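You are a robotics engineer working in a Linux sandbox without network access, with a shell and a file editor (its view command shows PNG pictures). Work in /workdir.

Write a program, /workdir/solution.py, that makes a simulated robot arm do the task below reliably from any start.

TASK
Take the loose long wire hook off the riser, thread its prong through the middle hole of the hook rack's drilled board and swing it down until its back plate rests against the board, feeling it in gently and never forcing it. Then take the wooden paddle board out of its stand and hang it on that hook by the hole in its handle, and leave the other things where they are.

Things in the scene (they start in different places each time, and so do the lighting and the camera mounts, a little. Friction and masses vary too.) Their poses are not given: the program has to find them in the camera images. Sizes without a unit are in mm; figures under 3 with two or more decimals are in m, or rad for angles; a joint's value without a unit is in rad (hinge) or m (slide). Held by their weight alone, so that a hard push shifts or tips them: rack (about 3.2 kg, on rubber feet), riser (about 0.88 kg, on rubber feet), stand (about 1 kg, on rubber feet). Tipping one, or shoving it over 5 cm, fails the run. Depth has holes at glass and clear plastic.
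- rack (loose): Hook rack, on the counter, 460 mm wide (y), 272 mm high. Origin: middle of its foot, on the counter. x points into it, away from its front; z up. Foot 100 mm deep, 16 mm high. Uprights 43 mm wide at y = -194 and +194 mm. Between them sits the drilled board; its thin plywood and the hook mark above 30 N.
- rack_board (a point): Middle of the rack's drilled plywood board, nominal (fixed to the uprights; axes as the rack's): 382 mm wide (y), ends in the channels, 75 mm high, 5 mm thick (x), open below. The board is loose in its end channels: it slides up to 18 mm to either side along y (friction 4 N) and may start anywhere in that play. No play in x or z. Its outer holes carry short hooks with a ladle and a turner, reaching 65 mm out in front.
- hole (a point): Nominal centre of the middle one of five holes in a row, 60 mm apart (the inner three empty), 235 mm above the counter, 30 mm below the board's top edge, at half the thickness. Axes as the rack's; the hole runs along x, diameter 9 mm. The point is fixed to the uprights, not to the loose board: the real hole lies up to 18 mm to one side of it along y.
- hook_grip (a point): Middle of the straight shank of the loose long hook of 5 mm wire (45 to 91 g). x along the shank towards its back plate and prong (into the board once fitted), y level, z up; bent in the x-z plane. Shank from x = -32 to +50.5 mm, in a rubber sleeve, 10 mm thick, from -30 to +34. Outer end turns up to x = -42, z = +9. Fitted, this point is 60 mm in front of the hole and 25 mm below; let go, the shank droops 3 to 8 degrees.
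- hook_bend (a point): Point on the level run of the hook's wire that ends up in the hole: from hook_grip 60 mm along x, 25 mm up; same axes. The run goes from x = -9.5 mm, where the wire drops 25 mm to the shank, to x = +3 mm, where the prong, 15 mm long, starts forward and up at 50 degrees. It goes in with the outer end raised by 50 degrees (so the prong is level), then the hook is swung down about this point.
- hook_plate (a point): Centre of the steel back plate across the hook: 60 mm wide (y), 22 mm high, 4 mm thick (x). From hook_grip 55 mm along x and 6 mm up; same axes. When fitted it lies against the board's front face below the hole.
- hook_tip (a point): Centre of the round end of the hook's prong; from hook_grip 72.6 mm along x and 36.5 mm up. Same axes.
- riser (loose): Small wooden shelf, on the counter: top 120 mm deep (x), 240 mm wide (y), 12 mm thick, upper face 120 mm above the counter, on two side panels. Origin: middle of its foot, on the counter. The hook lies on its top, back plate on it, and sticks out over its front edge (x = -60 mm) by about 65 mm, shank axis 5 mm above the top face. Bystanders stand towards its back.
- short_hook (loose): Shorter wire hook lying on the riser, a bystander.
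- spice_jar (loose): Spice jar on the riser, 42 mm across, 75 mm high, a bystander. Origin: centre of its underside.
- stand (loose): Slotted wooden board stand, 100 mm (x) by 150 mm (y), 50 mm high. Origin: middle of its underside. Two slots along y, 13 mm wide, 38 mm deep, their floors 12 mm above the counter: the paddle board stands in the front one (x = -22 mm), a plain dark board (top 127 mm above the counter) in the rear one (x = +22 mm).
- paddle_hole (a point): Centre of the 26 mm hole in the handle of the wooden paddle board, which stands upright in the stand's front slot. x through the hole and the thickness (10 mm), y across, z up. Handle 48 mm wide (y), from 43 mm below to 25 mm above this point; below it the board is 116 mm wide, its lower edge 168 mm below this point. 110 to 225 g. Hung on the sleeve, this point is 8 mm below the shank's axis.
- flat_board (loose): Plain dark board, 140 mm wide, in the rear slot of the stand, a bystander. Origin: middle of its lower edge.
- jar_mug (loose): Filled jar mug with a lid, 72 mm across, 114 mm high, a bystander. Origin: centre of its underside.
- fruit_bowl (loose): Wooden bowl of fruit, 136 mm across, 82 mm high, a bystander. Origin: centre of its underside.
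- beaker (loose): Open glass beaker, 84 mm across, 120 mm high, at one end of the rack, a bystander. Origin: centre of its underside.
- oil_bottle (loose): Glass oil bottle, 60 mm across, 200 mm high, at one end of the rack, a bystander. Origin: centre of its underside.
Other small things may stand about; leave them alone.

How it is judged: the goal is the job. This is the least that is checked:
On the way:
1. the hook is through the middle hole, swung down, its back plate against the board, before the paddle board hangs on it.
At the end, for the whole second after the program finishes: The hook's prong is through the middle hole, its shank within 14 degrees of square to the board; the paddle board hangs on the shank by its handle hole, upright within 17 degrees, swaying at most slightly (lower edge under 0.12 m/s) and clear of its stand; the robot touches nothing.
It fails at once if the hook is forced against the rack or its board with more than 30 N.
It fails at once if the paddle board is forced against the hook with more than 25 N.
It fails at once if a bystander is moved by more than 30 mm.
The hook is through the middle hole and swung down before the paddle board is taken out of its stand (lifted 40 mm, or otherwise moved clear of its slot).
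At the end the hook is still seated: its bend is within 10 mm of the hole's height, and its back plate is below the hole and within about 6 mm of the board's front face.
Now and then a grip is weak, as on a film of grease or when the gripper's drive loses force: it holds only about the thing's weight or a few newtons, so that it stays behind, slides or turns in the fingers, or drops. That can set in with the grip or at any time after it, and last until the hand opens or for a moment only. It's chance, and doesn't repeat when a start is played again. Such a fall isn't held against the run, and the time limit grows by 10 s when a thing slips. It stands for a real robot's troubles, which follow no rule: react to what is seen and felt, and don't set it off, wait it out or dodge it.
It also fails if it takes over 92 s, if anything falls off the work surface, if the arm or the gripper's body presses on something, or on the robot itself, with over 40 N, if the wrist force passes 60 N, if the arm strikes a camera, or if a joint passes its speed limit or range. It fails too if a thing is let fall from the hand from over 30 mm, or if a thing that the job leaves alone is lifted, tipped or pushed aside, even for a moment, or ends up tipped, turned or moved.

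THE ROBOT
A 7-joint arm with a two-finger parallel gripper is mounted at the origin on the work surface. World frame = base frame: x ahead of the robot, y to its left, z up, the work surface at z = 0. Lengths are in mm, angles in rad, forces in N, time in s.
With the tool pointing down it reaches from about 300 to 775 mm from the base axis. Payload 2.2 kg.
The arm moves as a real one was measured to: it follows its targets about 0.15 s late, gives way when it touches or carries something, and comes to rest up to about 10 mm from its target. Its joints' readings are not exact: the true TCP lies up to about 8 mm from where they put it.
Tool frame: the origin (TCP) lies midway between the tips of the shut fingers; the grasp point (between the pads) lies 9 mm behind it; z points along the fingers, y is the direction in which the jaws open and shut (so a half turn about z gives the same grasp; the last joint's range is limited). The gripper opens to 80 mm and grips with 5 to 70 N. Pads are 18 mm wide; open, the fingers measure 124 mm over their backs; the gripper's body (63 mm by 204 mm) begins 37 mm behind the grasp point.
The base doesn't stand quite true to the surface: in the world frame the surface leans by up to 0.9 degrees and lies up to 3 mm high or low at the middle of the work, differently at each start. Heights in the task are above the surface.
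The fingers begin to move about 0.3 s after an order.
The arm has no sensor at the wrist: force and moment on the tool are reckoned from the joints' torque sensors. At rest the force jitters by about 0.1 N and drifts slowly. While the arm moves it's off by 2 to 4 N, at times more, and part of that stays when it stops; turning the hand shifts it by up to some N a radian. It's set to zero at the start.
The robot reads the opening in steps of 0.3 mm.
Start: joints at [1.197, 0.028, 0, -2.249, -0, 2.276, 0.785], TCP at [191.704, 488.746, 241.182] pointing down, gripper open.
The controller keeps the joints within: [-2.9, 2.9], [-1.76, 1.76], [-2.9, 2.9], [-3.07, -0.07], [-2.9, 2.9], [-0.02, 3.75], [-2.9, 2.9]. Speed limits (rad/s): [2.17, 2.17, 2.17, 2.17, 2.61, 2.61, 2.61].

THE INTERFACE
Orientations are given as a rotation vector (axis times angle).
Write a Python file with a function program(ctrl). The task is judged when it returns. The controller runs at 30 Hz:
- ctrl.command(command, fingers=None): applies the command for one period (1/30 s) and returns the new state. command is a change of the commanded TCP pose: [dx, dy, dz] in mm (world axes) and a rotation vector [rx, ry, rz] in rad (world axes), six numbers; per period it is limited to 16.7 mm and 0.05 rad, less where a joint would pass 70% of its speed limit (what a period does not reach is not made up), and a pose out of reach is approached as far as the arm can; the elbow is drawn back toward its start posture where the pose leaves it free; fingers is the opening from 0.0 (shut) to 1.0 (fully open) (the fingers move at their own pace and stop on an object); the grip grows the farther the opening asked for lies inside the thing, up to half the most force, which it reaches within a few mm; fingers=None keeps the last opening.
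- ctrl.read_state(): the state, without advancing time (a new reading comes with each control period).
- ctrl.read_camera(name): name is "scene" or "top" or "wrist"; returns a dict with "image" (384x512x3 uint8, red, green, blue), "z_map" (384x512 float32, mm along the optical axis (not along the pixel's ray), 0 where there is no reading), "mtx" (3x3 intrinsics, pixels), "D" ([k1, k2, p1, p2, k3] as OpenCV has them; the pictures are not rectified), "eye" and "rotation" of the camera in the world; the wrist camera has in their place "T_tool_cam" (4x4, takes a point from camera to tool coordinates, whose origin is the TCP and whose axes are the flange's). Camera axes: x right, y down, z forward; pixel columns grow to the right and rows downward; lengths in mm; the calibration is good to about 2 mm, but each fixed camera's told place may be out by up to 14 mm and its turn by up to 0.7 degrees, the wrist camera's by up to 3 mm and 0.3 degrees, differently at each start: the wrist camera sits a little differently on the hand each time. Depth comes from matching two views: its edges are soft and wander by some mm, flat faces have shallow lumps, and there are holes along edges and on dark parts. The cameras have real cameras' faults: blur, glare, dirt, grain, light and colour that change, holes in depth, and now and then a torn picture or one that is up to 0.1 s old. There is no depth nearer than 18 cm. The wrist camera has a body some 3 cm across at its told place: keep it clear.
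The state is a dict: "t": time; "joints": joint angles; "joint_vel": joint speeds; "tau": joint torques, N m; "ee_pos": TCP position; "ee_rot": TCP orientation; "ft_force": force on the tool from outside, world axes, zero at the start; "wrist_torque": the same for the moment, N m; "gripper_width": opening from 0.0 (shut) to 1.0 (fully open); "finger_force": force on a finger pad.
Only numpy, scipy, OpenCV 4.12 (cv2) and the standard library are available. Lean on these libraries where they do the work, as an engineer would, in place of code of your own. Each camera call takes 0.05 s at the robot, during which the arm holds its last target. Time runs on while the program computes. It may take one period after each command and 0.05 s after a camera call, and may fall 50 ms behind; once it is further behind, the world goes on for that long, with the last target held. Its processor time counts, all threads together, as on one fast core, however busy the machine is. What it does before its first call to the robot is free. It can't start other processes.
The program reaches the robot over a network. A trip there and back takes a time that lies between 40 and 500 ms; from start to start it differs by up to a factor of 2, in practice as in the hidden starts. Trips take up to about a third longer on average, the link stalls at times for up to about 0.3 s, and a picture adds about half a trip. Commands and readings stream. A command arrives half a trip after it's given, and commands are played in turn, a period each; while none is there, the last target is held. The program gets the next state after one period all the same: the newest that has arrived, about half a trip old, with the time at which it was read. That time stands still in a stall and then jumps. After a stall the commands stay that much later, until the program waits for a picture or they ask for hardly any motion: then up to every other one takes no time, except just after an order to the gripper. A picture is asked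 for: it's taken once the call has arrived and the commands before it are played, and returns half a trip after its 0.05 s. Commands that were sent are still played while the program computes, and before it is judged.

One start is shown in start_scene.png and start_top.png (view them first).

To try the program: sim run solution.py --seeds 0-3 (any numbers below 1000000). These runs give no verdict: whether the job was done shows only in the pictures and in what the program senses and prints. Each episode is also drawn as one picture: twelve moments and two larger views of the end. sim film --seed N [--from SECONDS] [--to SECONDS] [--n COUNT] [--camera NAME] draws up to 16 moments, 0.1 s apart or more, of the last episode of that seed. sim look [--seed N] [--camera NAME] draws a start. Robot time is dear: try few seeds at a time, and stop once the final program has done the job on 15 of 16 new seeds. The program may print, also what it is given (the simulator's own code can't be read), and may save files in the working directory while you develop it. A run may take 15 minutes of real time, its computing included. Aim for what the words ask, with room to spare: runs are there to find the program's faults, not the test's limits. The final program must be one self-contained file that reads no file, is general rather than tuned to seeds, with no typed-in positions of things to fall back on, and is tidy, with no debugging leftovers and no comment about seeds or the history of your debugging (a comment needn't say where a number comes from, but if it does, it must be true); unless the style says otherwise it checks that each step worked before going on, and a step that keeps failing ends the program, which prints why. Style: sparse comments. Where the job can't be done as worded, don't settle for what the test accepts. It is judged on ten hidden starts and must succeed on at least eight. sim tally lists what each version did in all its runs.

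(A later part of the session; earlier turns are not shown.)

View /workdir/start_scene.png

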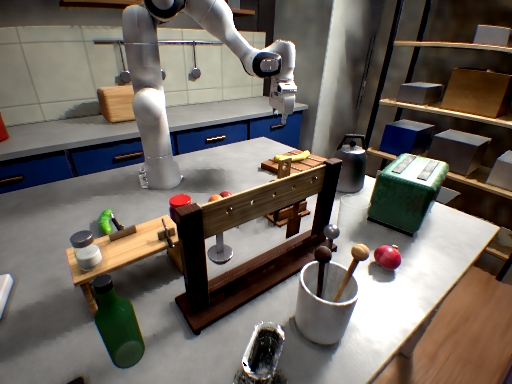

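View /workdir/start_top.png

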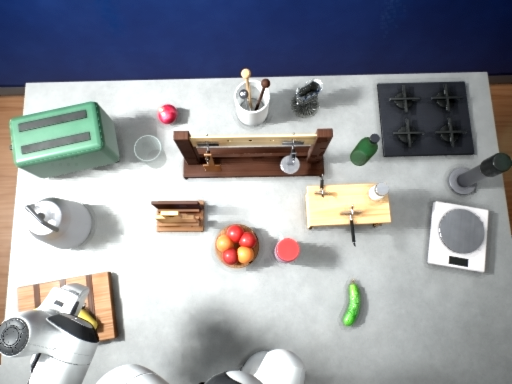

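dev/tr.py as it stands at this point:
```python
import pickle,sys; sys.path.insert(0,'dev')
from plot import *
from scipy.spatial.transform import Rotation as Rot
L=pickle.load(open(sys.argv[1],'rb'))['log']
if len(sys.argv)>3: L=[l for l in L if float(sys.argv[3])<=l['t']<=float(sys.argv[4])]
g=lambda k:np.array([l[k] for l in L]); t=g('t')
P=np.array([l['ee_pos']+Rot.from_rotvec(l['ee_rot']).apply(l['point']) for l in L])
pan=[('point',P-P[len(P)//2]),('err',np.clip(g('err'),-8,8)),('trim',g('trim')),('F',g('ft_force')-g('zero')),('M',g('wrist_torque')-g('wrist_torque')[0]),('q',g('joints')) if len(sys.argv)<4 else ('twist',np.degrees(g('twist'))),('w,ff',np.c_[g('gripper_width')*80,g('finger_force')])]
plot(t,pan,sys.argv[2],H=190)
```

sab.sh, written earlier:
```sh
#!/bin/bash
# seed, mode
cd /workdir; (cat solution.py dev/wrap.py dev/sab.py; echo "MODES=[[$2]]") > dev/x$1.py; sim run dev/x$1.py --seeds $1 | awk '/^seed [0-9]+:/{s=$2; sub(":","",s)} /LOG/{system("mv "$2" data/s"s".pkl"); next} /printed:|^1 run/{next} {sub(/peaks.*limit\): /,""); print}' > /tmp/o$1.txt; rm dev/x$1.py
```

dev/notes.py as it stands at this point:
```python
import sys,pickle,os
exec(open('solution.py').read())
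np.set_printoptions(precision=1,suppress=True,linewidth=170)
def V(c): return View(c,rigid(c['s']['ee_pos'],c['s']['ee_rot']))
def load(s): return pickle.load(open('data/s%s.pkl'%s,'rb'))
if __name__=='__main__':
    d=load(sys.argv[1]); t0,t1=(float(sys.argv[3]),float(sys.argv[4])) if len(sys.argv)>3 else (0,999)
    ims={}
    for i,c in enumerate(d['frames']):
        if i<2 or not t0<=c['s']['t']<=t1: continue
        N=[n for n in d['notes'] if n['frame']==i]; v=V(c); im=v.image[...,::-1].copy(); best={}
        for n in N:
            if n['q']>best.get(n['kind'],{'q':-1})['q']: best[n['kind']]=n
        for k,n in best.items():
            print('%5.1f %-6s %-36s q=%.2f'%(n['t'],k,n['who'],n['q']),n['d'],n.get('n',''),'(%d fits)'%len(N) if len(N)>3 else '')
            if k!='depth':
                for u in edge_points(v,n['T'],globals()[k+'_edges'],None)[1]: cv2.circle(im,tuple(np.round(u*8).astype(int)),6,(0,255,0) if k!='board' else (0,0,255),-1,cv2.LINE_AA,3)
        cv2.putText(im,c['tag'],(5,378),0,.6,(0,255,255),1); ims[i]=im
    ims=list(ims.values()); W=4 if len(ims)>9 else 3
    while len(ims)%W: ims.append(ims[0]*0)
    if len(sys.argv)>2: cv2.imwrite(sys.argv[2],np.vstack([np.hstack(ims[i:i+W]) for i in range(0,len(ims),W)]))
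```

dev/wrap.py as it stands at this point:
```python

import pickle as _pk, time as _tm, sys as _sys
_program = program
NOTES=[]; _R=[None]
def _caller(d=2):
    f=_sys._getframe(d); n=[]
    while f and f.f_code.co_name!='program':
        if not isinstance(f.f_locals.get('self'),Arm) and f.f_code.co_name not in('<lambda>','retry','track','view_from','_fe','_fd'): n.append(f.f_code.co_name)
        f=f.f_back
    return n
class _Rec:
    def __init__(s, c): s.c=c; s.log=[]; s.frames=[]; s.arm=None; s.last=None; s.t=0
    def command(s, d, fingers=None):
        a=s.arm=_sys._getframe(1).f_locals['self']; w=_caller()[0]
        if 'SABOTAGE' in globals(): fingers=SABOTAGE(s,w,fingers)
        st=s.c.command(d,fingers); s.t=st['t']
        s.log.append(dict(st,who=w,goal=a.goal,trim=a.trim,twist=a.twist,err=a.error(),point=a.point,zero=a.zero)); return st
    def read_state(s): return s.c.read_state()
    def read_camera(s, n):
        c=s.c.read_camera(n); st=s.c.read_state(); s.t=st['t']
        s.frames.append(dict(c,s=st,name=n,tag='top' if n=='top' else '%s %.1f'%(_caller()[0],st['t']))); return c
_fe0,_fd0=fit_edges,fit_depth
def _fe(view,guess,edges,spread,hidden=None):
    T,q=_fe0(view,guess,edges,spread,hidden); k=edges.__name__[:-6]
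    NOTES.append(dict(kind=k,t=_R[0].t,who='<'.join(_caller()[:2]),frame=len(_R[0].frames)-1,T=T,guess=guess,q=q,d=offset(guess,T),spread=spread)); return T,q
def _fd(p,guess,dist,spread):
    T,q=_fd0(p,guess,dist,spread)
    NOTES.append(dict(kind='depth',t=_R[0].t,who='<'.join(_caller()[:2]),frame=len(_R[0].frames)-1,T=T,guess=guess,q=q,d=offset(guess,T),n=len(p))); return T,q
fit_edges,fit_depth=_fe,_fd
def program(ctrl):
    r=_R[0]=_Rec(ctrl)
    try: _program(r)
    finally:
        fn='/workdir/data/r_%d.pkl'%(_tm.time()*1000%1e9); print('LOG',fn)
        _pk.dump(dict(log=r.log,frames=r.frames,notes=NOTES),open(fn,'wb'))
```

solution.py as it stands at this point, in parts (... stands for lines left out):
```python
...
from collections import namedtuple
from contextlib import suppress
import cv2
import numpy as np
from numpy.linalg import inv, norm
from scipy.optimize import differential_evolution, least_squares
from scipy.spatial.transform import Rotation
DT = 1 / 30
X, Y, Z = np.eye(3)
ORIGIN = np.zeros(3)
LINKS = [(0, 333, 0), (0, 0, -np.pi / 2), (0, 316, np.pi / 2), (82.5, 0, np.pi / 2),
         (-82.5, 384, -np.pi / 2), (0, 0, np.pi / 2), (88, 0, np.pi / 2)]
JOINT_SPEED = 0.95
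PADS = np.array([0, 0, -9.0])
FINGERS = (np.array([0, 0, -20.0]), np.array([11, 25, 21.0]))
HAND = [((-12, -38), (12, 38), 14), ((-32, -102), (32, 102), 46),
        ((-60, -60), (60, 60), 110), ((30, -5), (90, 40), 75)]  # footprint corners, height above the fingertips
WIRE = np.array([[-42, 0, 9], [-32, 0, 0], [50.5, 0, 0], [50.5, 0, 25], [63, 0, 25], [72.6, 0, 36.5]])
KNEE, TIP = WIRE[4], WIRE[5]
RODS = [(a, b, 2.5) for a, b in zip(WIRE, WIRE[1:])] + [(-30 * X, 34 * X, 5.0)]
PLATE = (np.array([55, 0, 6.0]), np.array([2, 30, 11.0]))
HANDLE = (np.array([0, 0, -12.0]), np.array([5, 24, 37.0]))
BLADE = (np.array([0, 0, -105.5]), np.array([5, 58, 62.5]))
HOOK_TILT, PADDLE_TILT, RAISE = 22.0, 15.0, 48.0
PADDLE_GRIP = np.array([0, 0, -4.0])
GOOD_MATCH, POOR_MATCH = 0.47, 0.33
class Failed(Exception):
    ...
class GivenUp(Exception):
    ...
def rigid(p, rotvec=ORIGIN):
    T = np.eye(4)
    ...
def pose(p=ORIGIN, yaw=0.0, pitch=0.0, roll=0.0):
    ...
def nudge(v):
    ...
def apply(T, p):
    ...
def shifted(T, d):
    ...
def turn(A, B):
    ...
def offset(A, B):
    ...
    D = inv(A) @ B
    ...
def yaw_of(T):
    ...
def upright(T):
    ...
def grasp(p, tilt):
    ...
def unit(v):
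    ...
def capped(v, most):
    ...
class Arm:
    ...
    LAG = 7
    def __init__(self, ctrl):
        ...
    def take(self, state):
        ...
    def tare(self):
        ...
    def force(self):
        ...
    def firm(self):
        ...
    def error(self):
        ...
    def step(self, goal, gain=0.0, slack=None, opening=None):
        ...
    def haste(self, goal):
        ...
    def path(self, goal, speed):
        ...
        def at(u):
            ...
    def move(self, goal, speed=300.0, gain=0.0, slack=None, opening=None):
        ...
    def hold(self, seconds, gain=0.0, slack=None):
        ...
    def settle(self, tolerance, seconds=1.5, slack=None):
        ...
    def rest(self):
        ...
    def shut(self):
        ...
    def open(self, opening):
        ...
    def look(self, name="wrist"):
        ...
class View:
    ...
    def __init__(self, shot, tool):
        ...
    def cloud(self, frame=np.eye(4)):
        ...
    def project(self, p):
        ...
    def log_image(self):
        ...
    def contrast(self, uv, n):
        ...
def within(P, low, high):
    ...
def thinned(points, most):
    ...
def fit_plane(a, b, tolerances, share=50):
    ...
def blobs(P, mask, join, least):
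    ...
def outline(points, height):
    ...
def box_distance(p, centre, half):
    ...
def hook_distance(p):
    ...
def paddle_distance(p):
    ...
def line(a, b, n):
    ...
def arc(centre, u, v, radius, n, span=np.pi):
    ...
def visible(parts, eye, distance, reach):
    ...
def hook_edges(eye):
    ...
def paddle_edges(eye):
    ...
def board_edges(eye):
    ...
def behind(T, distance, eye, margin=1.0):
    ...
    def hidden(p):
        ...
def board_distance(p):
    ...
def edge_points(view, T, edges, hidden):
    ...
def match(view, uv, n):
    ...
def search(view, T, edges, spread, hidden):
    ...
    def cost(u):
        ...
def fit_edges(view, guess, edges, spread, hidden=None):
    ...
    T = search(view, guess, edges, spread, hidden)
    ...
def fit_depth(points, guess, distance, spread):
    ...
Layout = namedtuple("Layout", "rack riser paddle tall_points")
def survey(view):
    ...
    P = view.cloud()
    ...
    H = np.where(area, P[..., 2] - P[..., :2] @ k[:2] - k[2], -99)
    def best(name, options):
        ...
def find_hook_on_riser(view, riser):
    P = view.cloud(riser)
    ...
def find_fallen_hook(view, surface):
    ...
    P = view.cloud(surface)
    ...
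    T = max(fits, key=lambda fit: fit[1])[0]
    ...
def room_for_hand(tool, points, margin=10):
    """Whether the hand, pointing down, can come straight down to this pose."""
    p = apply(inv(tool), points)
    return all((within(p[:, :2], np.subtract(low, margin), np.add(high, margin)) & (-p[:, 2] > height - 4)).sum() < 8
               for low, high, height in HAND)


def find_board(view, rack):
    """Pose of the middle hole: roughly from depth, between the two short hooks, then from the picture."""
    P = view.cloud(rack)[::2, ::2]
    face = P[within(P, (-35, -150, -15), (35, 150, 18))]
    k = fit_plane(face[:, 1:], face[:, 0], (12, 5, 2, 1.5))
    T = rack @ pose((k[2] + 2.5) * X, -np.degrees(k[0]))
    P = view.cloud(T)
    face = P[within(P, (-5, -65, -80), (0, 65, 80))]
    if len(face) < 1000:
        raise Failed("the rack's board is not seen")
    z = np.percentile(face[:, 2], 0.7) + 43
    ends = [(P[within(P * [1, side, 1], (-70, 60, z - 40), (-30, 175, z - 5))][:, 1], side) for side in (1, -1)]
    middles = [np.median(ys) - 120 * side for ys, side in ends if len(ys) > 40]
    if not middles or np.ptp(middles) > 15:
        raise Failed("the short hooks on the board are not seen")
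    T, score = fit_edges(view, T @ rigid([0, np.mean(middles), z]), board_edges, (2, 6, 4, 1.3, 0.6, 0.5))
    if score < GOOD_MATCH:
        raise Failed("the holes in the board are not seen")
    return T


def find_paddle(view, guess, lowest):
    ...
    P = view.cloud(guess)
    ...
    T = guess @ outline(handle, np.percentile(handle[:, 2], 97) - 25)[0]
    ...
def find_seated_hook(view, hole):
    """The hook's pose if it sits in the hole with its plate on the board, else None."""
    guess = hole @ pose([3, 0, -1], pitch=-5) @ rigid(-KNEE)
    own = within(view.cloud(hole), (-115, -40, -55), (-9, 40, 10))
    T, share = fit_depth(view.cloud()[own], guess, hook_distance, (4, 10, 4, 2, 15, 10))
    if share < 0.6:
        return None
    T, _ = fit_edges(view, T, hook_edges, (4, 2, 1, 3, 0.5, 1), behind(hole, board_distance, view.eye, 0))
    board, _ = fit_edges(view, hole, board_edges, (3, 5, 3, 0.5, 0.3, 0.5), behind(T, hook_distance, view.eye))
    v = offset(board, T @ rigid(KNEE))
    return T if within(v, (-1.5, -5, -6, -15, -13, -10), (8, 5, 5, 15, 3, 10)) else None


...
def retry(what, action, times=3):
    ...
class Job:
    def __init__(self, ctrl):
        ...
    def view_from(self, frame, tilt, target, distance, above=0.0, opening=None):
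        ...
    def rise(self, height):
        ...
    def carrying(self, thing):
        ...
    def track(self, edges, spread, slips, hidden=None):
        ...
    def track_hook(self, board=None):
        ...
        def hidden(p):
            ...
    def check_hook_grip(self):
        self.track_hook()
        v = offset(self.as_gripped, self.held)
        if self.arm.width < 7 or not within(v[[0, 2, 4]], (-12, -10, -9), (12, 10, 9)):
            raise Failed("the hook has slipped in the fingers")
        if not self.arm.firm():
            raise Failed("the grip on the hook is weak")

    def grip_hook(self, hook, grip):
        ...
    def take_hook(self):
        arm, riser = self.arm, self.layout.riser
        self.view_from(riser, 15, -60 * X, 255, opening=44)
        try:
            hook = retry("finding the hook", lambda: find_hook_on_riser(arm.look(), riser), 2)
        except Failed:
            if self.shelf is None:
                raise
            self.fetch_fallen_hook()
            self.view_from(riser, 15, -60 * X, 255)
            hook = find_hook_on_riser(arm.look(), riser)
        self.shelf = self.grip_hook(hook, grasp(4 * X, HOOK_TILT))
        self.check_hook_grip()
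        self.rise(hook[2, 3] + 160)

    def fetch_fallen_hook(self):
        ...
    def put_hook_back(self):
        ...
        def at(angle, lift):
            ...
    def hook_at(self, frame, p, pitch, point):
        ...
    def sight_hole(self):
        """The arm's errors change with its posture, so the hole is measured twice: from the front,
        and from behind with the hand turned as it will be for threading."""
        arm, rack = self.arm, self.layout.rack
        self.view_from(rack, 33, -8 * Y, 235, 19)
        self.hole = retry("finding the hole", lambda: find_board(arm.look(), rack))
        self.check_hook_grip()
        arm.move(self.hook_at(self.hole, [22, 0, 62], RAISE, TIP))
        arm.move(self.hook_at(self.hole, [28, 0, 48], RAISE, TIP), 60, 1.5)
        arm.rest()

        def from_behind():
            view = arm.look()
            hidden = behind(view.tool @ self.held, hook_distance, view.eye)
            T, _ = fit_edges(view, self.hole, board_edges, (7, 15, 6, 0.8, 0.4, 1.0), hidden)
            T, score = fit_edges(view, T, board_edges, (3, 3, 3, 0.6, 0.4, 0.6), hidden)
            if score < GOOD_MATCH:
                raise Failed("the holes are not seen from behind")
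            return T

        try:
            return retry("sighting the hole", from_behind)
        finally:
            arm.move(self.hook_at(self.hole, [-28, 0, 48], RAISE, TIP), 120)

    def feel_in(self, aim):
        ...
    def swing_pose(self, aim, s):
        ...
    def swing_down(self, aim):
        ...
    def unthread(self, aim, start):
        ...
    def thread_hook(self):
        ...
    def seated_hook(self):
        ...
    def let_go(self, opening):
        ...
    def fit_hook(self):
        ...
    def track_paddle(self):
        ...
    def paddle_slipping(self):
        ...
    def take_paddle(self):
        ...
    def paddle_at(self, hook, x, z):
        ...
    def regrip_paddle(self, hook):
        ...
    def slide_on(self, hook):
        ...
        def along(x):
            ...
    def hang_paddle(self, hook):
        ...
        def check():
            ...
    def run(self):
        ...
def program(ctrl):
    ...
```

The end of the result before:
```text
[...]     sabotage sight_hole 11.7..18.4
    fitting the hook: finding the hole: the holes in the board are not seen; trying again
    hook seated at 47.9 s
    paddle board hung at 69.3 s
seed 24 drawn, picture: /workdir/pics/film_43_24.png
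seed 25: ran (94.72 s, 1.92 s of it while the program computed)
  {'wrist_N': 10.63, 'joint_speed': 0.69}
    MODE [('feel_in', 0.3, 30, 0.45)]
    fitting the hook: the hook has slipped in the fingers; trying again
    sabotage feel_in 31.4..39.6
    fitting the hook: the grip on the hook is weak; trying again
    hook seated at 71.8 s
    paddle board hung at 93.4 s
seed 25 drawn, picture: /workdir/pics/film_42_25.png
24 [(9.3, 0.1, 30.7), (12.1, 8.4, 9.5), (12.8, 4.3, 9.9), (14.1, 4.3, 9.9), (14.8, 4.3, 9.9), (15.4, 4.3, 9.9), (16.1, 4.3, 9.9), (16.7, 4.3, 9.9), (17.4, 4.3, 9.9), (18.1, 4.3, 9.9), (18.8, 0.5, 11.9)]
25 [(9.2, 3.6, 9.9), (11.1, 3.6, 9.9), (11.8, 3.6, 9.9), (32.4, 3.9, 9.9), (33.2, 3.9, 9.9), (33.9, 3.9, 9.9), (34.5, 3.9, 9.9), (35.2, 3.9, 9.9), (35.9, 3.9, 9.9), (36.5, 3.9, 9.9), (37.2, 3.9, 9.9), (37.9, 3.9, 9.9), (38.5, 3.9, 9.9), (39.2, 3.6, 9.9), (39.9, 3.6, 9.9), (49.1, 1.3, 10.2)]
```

```bash
cd /workdir; python3 dev/notes.py 24 /tmp/a.png 10 32; echo; python3 dev/notes.py 25 /tmp/b.png 5 62; python3 dev/notes.py 20 /tmp/c1.png 18 25;  python3 dev/notes.py 21 /tmp/c2.png 18 25; python3 -c "
import cv2,numpy as np; cv2.imwrite('/tmp/c.png',np.vstack([cv2.imread('/tmp/c%d.png'%i) for i in (1,2)]))"; python3 dev/tr.py data/s25.pkl /tmp/d.png 5 62
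```

View /tmp/a.png

View /tmp/c.png

View /tmp/d.png

```text
 10.6 hook   track_hook<check_hook_grip           q=0.60 [ 0.8  1.7  0.6  0.9 -0.2 -0.5]  
 13.4 board  find_board<sight_hole                q=0.45 [0.2 1.2 0.2 0.  0.  0. ]  
 13.6 board  find_board<sight_hole                q=0.44 [-0.1  1.   0.4  0.2  0.  -0. ]  
 13.8 board  find_board<sight_hole                q=0.45 [ 0.   1.1  0.   0.1  0.  -0. ]  
 21.8 depth  find_hook_on_riser<take_hook         q=0.93 [ 1.2  0.  -0.3 -0.   0.  -1.1] 2362 
 23.3 hook   grip_hook<take_hook                  q=0.60 [2.6 2.7 0.  0.1 0.1 0.1]  
 26.4 hook   track_hook<check_hook_grip           q=0.60 [ 0.9  1.7 -0.   0.5 -1.  -0.4]  
 29.3 board  find_board<sight_hole                q=0.49 [ 0.2  1.1 -0.5  0.1 -0.  -0. ]  
 29.5 hook   track_hook<check_hook_grip           q=0.64 [-0.3  0.5  0.8 -0.1  0.8 -0.5]  

  6.3 hook   grip_hook<take_hook                  q=0.61 [ 2.7  3.9 -1.  -0.1  0.1 -0.6]  
  9.8 hook   track_hook<check_hook_grip           q=0.40 [-0.5 -0.3 -0.8  1.3  5.1 -0.4]  
 10.0 hook   track_hook<check_hook_grip           q=0.62 [-0.2  1.3 -1.5  0.6  3.5 -0.1]  (14 fits)
 17.4 depth  find_hook_on_riser<take_hook         q=0.93 [ 0.3  1.2 -0.2 -0.   0.   3.7] 2635 
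 20.1 hook   grip_hook<take_hook                  q=0.61 [ 1.5  2.6 -0.7  0.   0.  -0.2]  
 23.9 hook   track_hook<check_hook_grip           q=0.63 [ 1.5  2.   0.3 -0.6  0.8 -0.4]  
 26.8 board  find_board<sight_hole                q=0.57 [-0.   1.5 -0.1 -0.6  0.   0.1]  
 26.9 hook   track_hook<check_hook_grip           q=0.69 [-0.2  0.5  0.9 -0.2  0.6 -0.6]  
 30.3 board  from_behind<sight_hole               q=0.64 [ 0.  -0.  -0.  -0.   0.1 -0.1]  
 33.1 hook   track_hook<check_hook_grip           q=0.61 [ 0.3  0.2 -0.6 -1.  -0.4  0. ]  
 43.4 depth  find_hook_on_riser<take_hook         q=0.94 [-0.   0.4 -0.4 -0.   0.   3.6] 2592 
 46.2 hook   grip_hook<take_hook                  q=0.62 [ 1.6  3.4 -0.5 -0.   0.2 -0.8]  
 50.1 hook   track_hook<check_hook_grip           q=0.64 [ 1.5  1.6  0.5 -0.4  0.8 -0.4]  
 53.0 board  find_board<sight_hole                q=0.59 [ 0.2  1.3  0.4 -0.6 -0.   0.1]  
 53.2 hook   track_hook<check_hook_grip           q=0.69 [-0.1  0.5  0.9 -0.3  0.7 -0.6]  
 56.8 board  from_behind<sight_hole               q=0.64 [ 0.  -0.1  0.1 -0.   0.1 -0.1]  
 59.6 hook   track_hook<check_hook_grip           q=0.63 [ 0.3 -0.3 -0.6 -0.6 -0.8  0. ]  
 18.8 depth  find_fallen_hook<fetch_fallen_hook   q=0.90 [  3.1  18.2  -0.7   0.    0.  -17.2] 1201 (6 fits)
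 19.9 depth  find_fallen_hook<fetch_fallen_hook   q=0.51 [ -7.6  -8.4  10.1   0.   -1.  -12.3] 1528 (12 fits)
```

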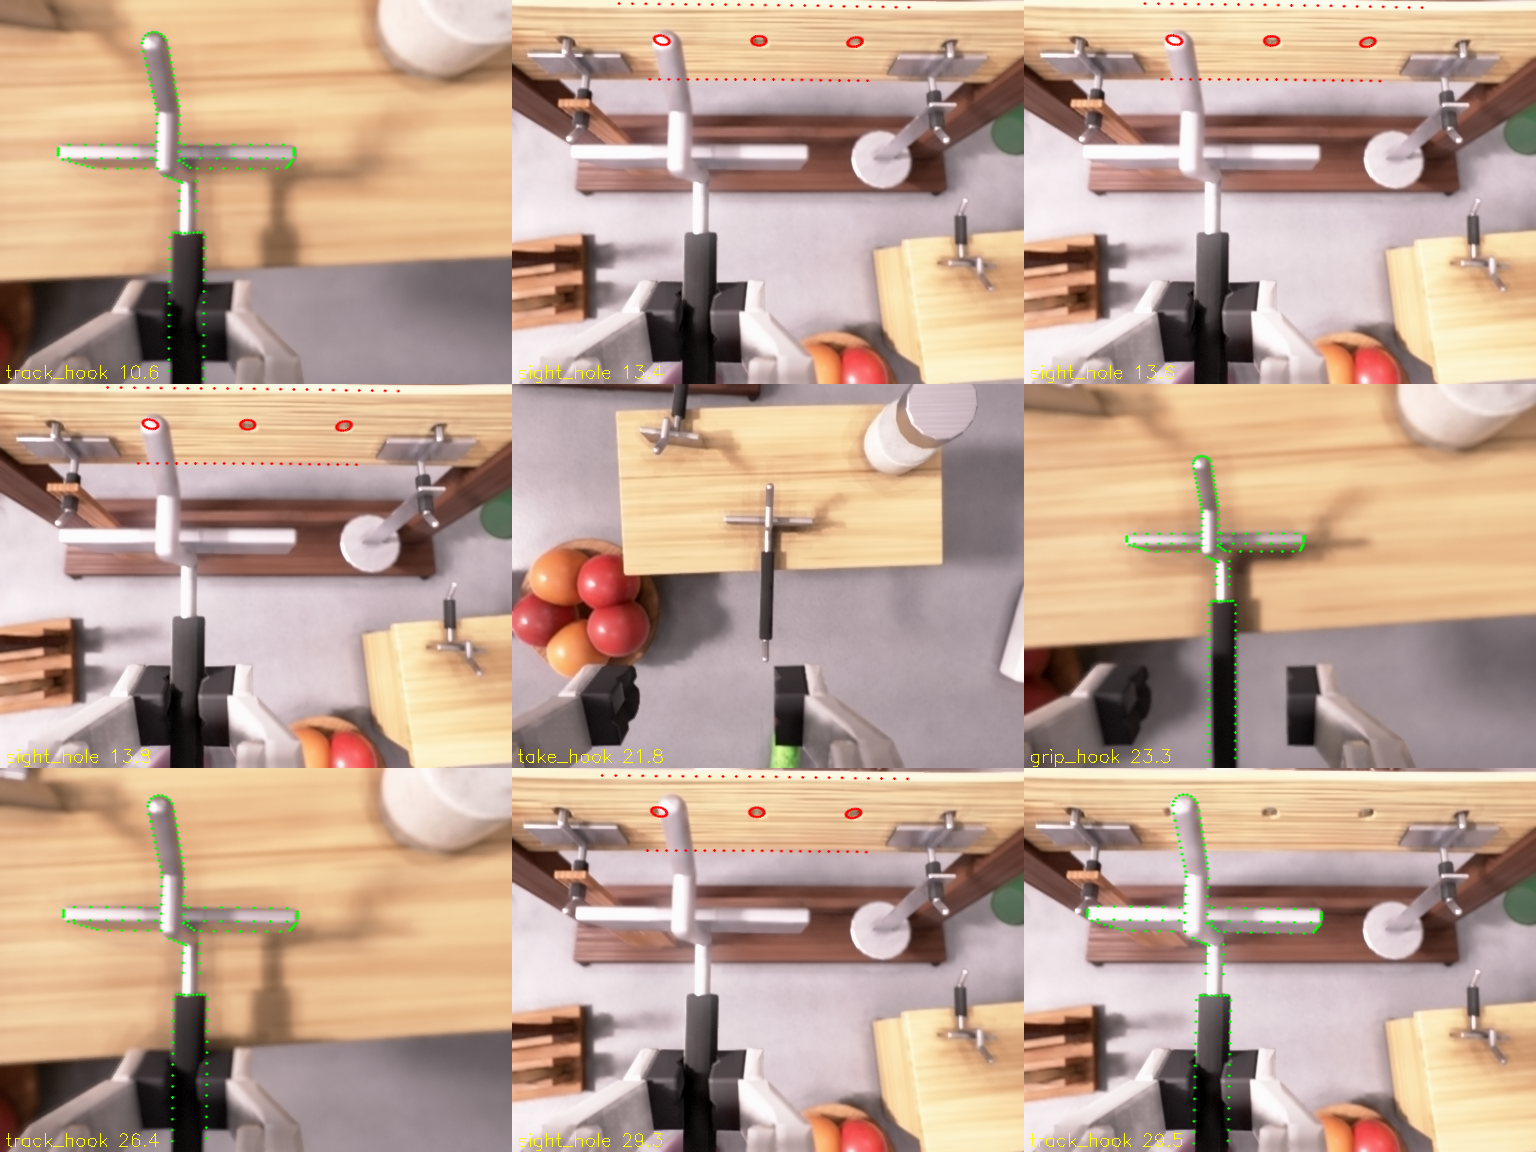

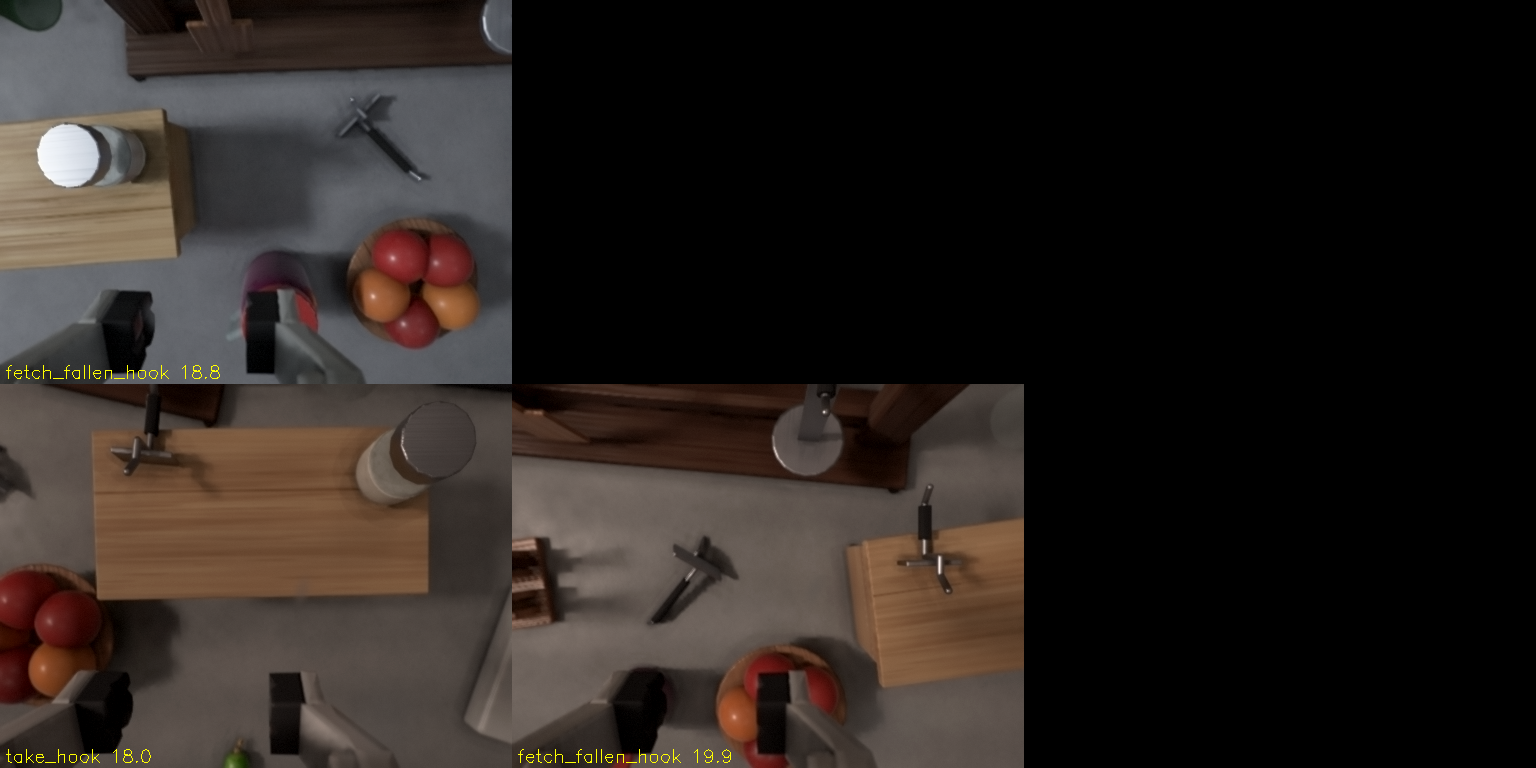

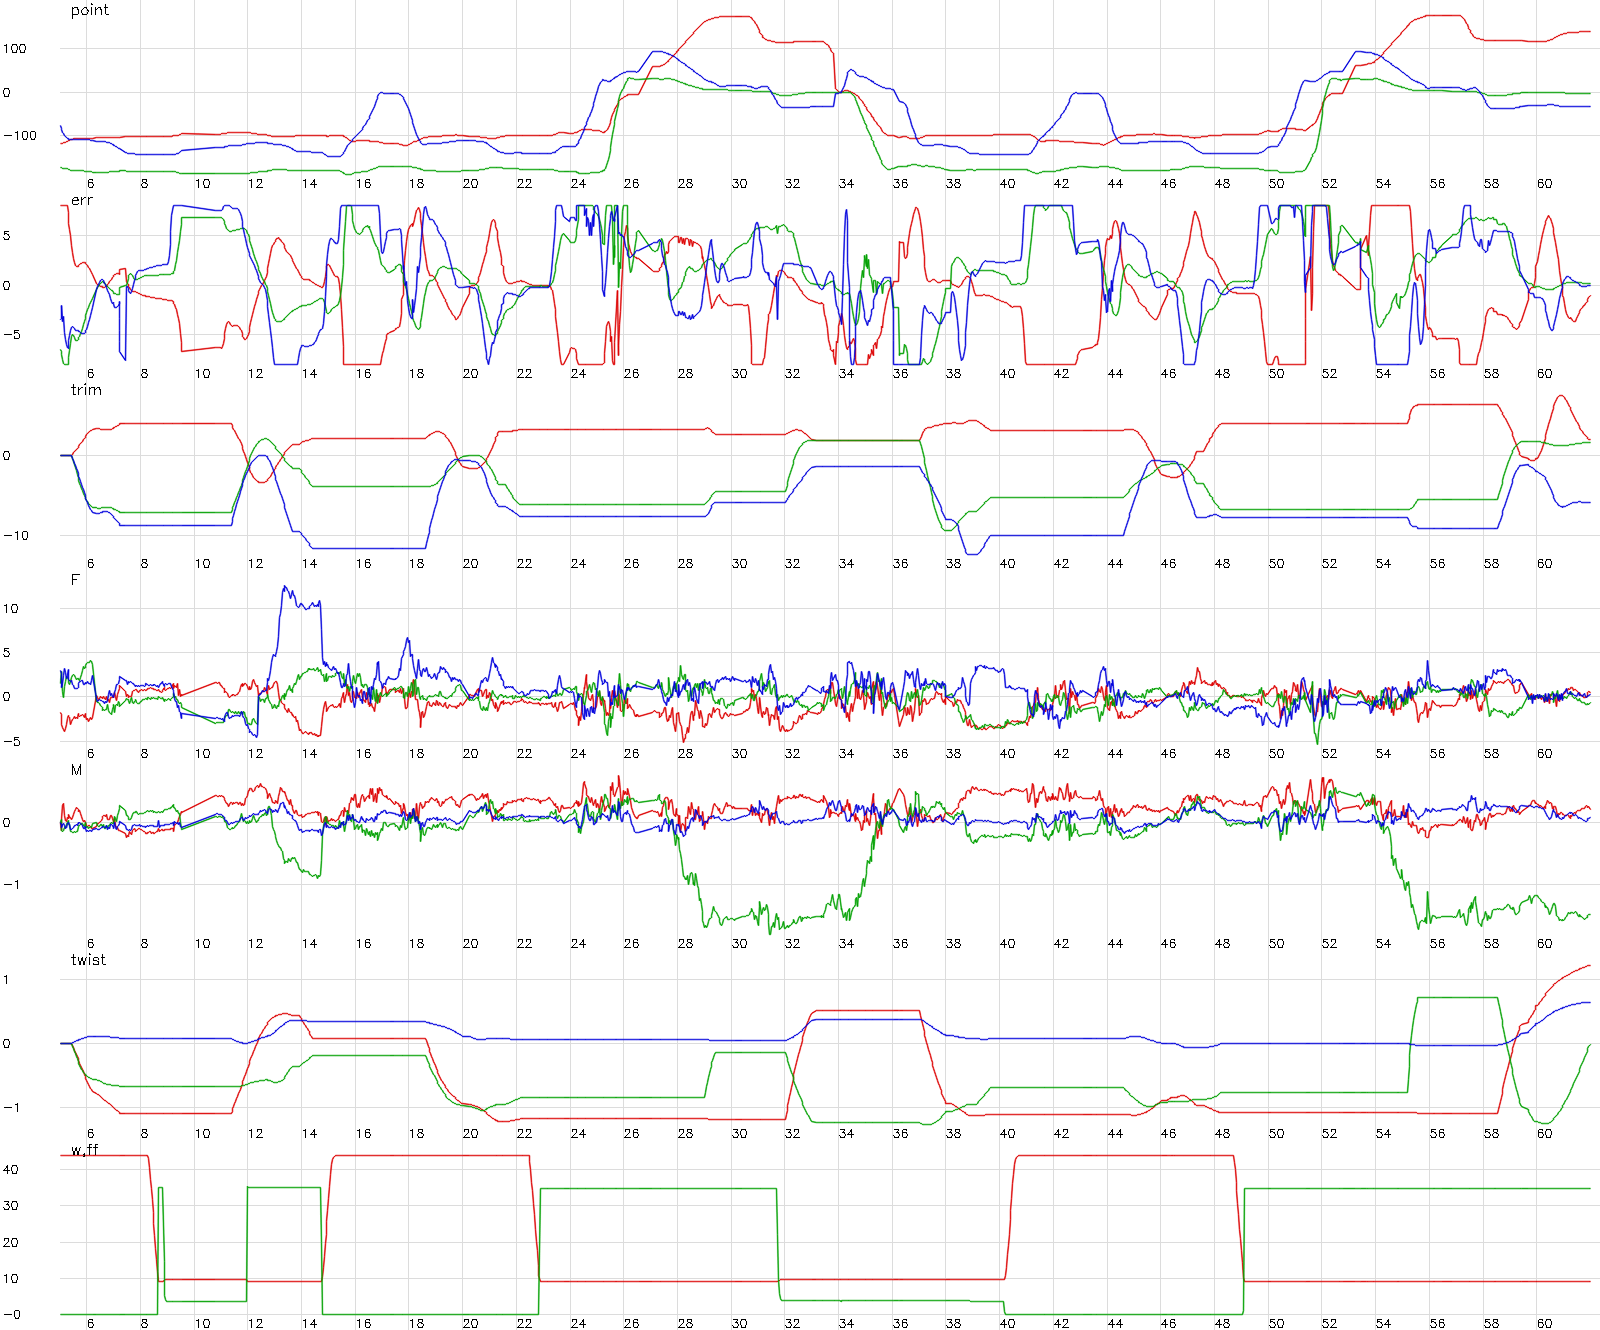

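```bash
cd /workdir; cat > dev/re.txt <<'E'
import sys; exec(open('dev/notes.py').read().split("if __name__")[0])
d=load(20); L=survey(V(d['frames'][0])); v=V(d['frames'][-1]); riser,rack=L.riser,L.rack
counter = rigid([riser[0, 3], (riser[1, 3] + 2 * rack[1, 3]) / 3, 0]); h=find_fallen_hook(v,counter); print(h[:3,3],yaw_of(h),rack[:3,3])
for name,pts in (('wrist',v.cloud()[::2,::2].reshape(-1,3)),('top',L.tall_points)):
  for x in (25,10,0,-20):
    p=apply(inv(h@grasp(np.array([x,0,5.]),0)),pts)
    for low,high,ht in HAND:
        m=within(p[:,:2],np.subtract(low,10),np.add(high,10))&(-p[:,2]>ht-4)
        if m.sum()>7: print(name,x,low,m.sum(),p[m].min(0),p[m].max(0))
E
python3 dev/re.txt
```

```text
[522.7 -63.4  14. ] 45.147881872262936 [654.7  -9.2 235. ]
wrist 25 (-32, -102) 341 [ -18.2   88.2 -105.4] [ 29.8 111.9 -65. ]
wrist 10 (-32, -102) 331 [  -3.2   88.2 -105.4] [ 41.9 111.9 -65. ]
wrist 0 (-32, -102) 271 [ -42.  -104.7 -105.3] [ 41.9 111.9 -42.3]
wrist -20 (-32, -102) 560 [ -41.9 -112.  -105.3] [ 41.9 104.2 -42. ]
```

```bash
cd /workdir; python3 - <<'E'
s=open('solution.py').read()
s=s.replace('''def find_board(view, rack):''','''def fit_board(view, guess, spread, hidden):
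    """Only the holes tell the place along the board, so that direction is scanned by itself."""
    T, _ = fit_edges(view, guess, board_edges, spread, hidden)
    p, _, n = edge_points(view, T, board_edges, hidden)
    rim = np.abs(p[:, 2]) < 5
    if rim.sum() < 20:
        return T, 0.0
    ys = np.arange(-spread[1], spread[1], 0.25) + offset(T, guess)[1]
    scores = match(view, view.project(apply(T, p[rim] + ys[:, None, None] * Y)), n[rim])
    return fit_edges(view, T @ rigid(ys[scores.argmax()] * Y), board_edges, (3, 1.5, 3, 0.6, 0.4, 0.6), hidden)


def find_board(view, rack, hidden):''')
s=s.replace("""    T, score = fit_edges(view, T @ rigid([0, np.mean(middles), z]), board_edges, (2, 6, 4, 1.3, 0.6, 0.5))
    if score < GOOD_MATCH:""","""    T, score = fit_board(view, T @ rigid([0, np.mean(middles), z]), (2, 6, 4, 1.3, 0.6, 0.5), hidden)
    if score < POOR_MATCH:""")
a=s.index("        self.view_from(rack, 33"); b=s.index("        try:\n            return retry(\"sighting")
s=s[:a]+'''
        def look():
            view = arm.look()
            return view, behind(view.tool @ self.held, hook_distance, view.eye)

        def from_front():
            view, hidden = look()
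            return find_board(view, rack, hidden)

        def from_behind():
            view, hidden = look()
            T, score = fit_board(view, self.hole, (7, 15, 6, 0.8, 0.4, 1.0), hidden)
            if score < POOR_MATCH:
                raise Failed("the holes are not seen from behind")
            return T

        self.view_from(rack, 33, -8 * Y, 235, 16)
        self.check_hook_grip()
        self.hole = retry("finding the hole", from_front)
        arm.move(self.hook_at(self.hole, [22, 0, 62], RAISE, TIP))
        arm.move(self.hook_at(self.hole, [28, 0, 48], RAISE, TIP), 60, 1.5)
        arm.rest()
'''+s[b:]
s=s.replace("""        if not self.arm.firm():
            raise Failed("the grip on the hook is weak")
""","").replace("""        self.check_hook_grip()
        self.rise(hook""","""        self.check_hook_grip()
        if not arm.firm():
            raise Failed("the grip on the hook is weak")
        self.rise(hook""")
s=s.replace("board, _ = fit_edges(view, hole, board_edges, (3, 5, 3, 0.5, 0.3, 0.5),","board, _ = fit_board(view, hole, (3, 8, 3, 0.5, 0.3, 0.5),")
open('solution.py','w').write(s)
E
sed -i "s/'view_from','_fe'/'view_from','fit_board','look','_fe'/" dev/wrap.py
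dev/sab.sh 20 "('sight_hole',1.25,0.5,14)" & dev/sab.sh 26 "('sight_hole',1.3,0.5,14)" & dev/sab.sh 24 "('sight_hole',0.2,30,0.54)" & dev/sab.sh 25 "('feel_in',0.1,30,0.57)" & wait; cat /tmp/o2[0645].txt;  python3 - <<'E'
import pickle
for s in (24,25):
    L=pickle.load(open('data/s%d.pkl'%s,'rb'))['log']; print(s,[(round(l['t'],1),round(l['finger_force'],1),round(80*l['gripper_width'],1)) for l in L[::20] if 0.05<l['finger_force']<30])
E
```

```text
seed 20: ran (24.49 s, 1.74 s of it while the program computed)
  {'wrist_N': 3.11, 'joint_speed': 0.41}
    MODE [('sight_hole', 1.25, 0.5, 14)]
    sabotage sight_hole 11.5..12.0
    fitting the hook: it is not seen in the hand; trying again
    finding the hook: the hook is not on the riser; trying again
    stopped: the hook has fallen where the hand cannot get at it
seed 20 drawn, picture: /workdir/pics/film_46_20.png
seed 24: ran (74.61 s, 1.89 s of it while the program computed)
  {'wrist_N': 10.88, 'joint_speed': 0.69}
    MODE [('sight_hole', 0.2, 30, 0.54)]
    sabotage sight_hole 11.9..19.9
    fitting the hook: the hook has slipped in the fingers; trying again
    hook seated at 51.4 s
    paddle board hung at 73.2 s
seed 24 drawn, picture: /workdir/pics/film_47_24.png
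seed 25: ran (55.08 s, 1.43 s of it while the program computed)
  {'wrist_N': 6.57, 'joint_speed': 0.69}
    MODE [('feel_in', 0.1, 30, 0.57)]
    sabotage feel_in 17.2..28.5
    hook seated at 31.0 s
    paddle board hung at 53.4 s
seed 25 drawn, picture: /workdir/pics/film_45_25.png
seed 26: ran (25.53 s, 2.07 s of it while the program computed)
  {'wrist_N': 3.13, 'joint_speed': 0.57}
    MODE [('sight_hole', 1.3, 0.5, 14)]
    sabotage sight_hole 11.6..12.1
    fitting the hook: it is not seen in the hand; trying again
    finding the hook: the hook is not on the riser; trying again
    stopped: the hook has fallen and does not lie upright in the open
seed 26 drawn, picture: /workdir/pics/film_48_26.png
24 [(12.3, 2.7, 9.9), (13.0, 2.4, 9.9), (14.5, 2.4, 9.9), (15.2, 2.4, 9.9), (15.8, 2.4, 9.9), (16.5, 2.4, 9.9), (17.2, 2.4, 9.9), (17.8, 2.4, 9.9), (18.5, 2.5, 9.9), (19.2, 6.1, 9.9), (19.8, 6.2, 9.9), (20.5, 1.0, 33.7)]
25 [(9.4, 1.6, 9.9), (17.8, 7.7, 9.5), (18.5, 7.6, 9.5), (19.4, 7.6, 9.5), (20.1, 7.7, 9.5), (20.7, 7.7, 9.5), (21.4, 7.7, 9.5), (22.1, 7.7, 9.5), (22.7, 7.7, 9.5), (23.4, 7.7, 9.5), (24.1, 7.6, 9.5), (24.7, 7.6, 9.5), (25.4, 7.6, 9.5), (26.1, 7.7, 9.5), (26.7, 7.8, 9.5), (27.4, 7.8, 9.5), (28.1, 7.8, 9.5), (39.2, 3.9, 47.7)]
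```

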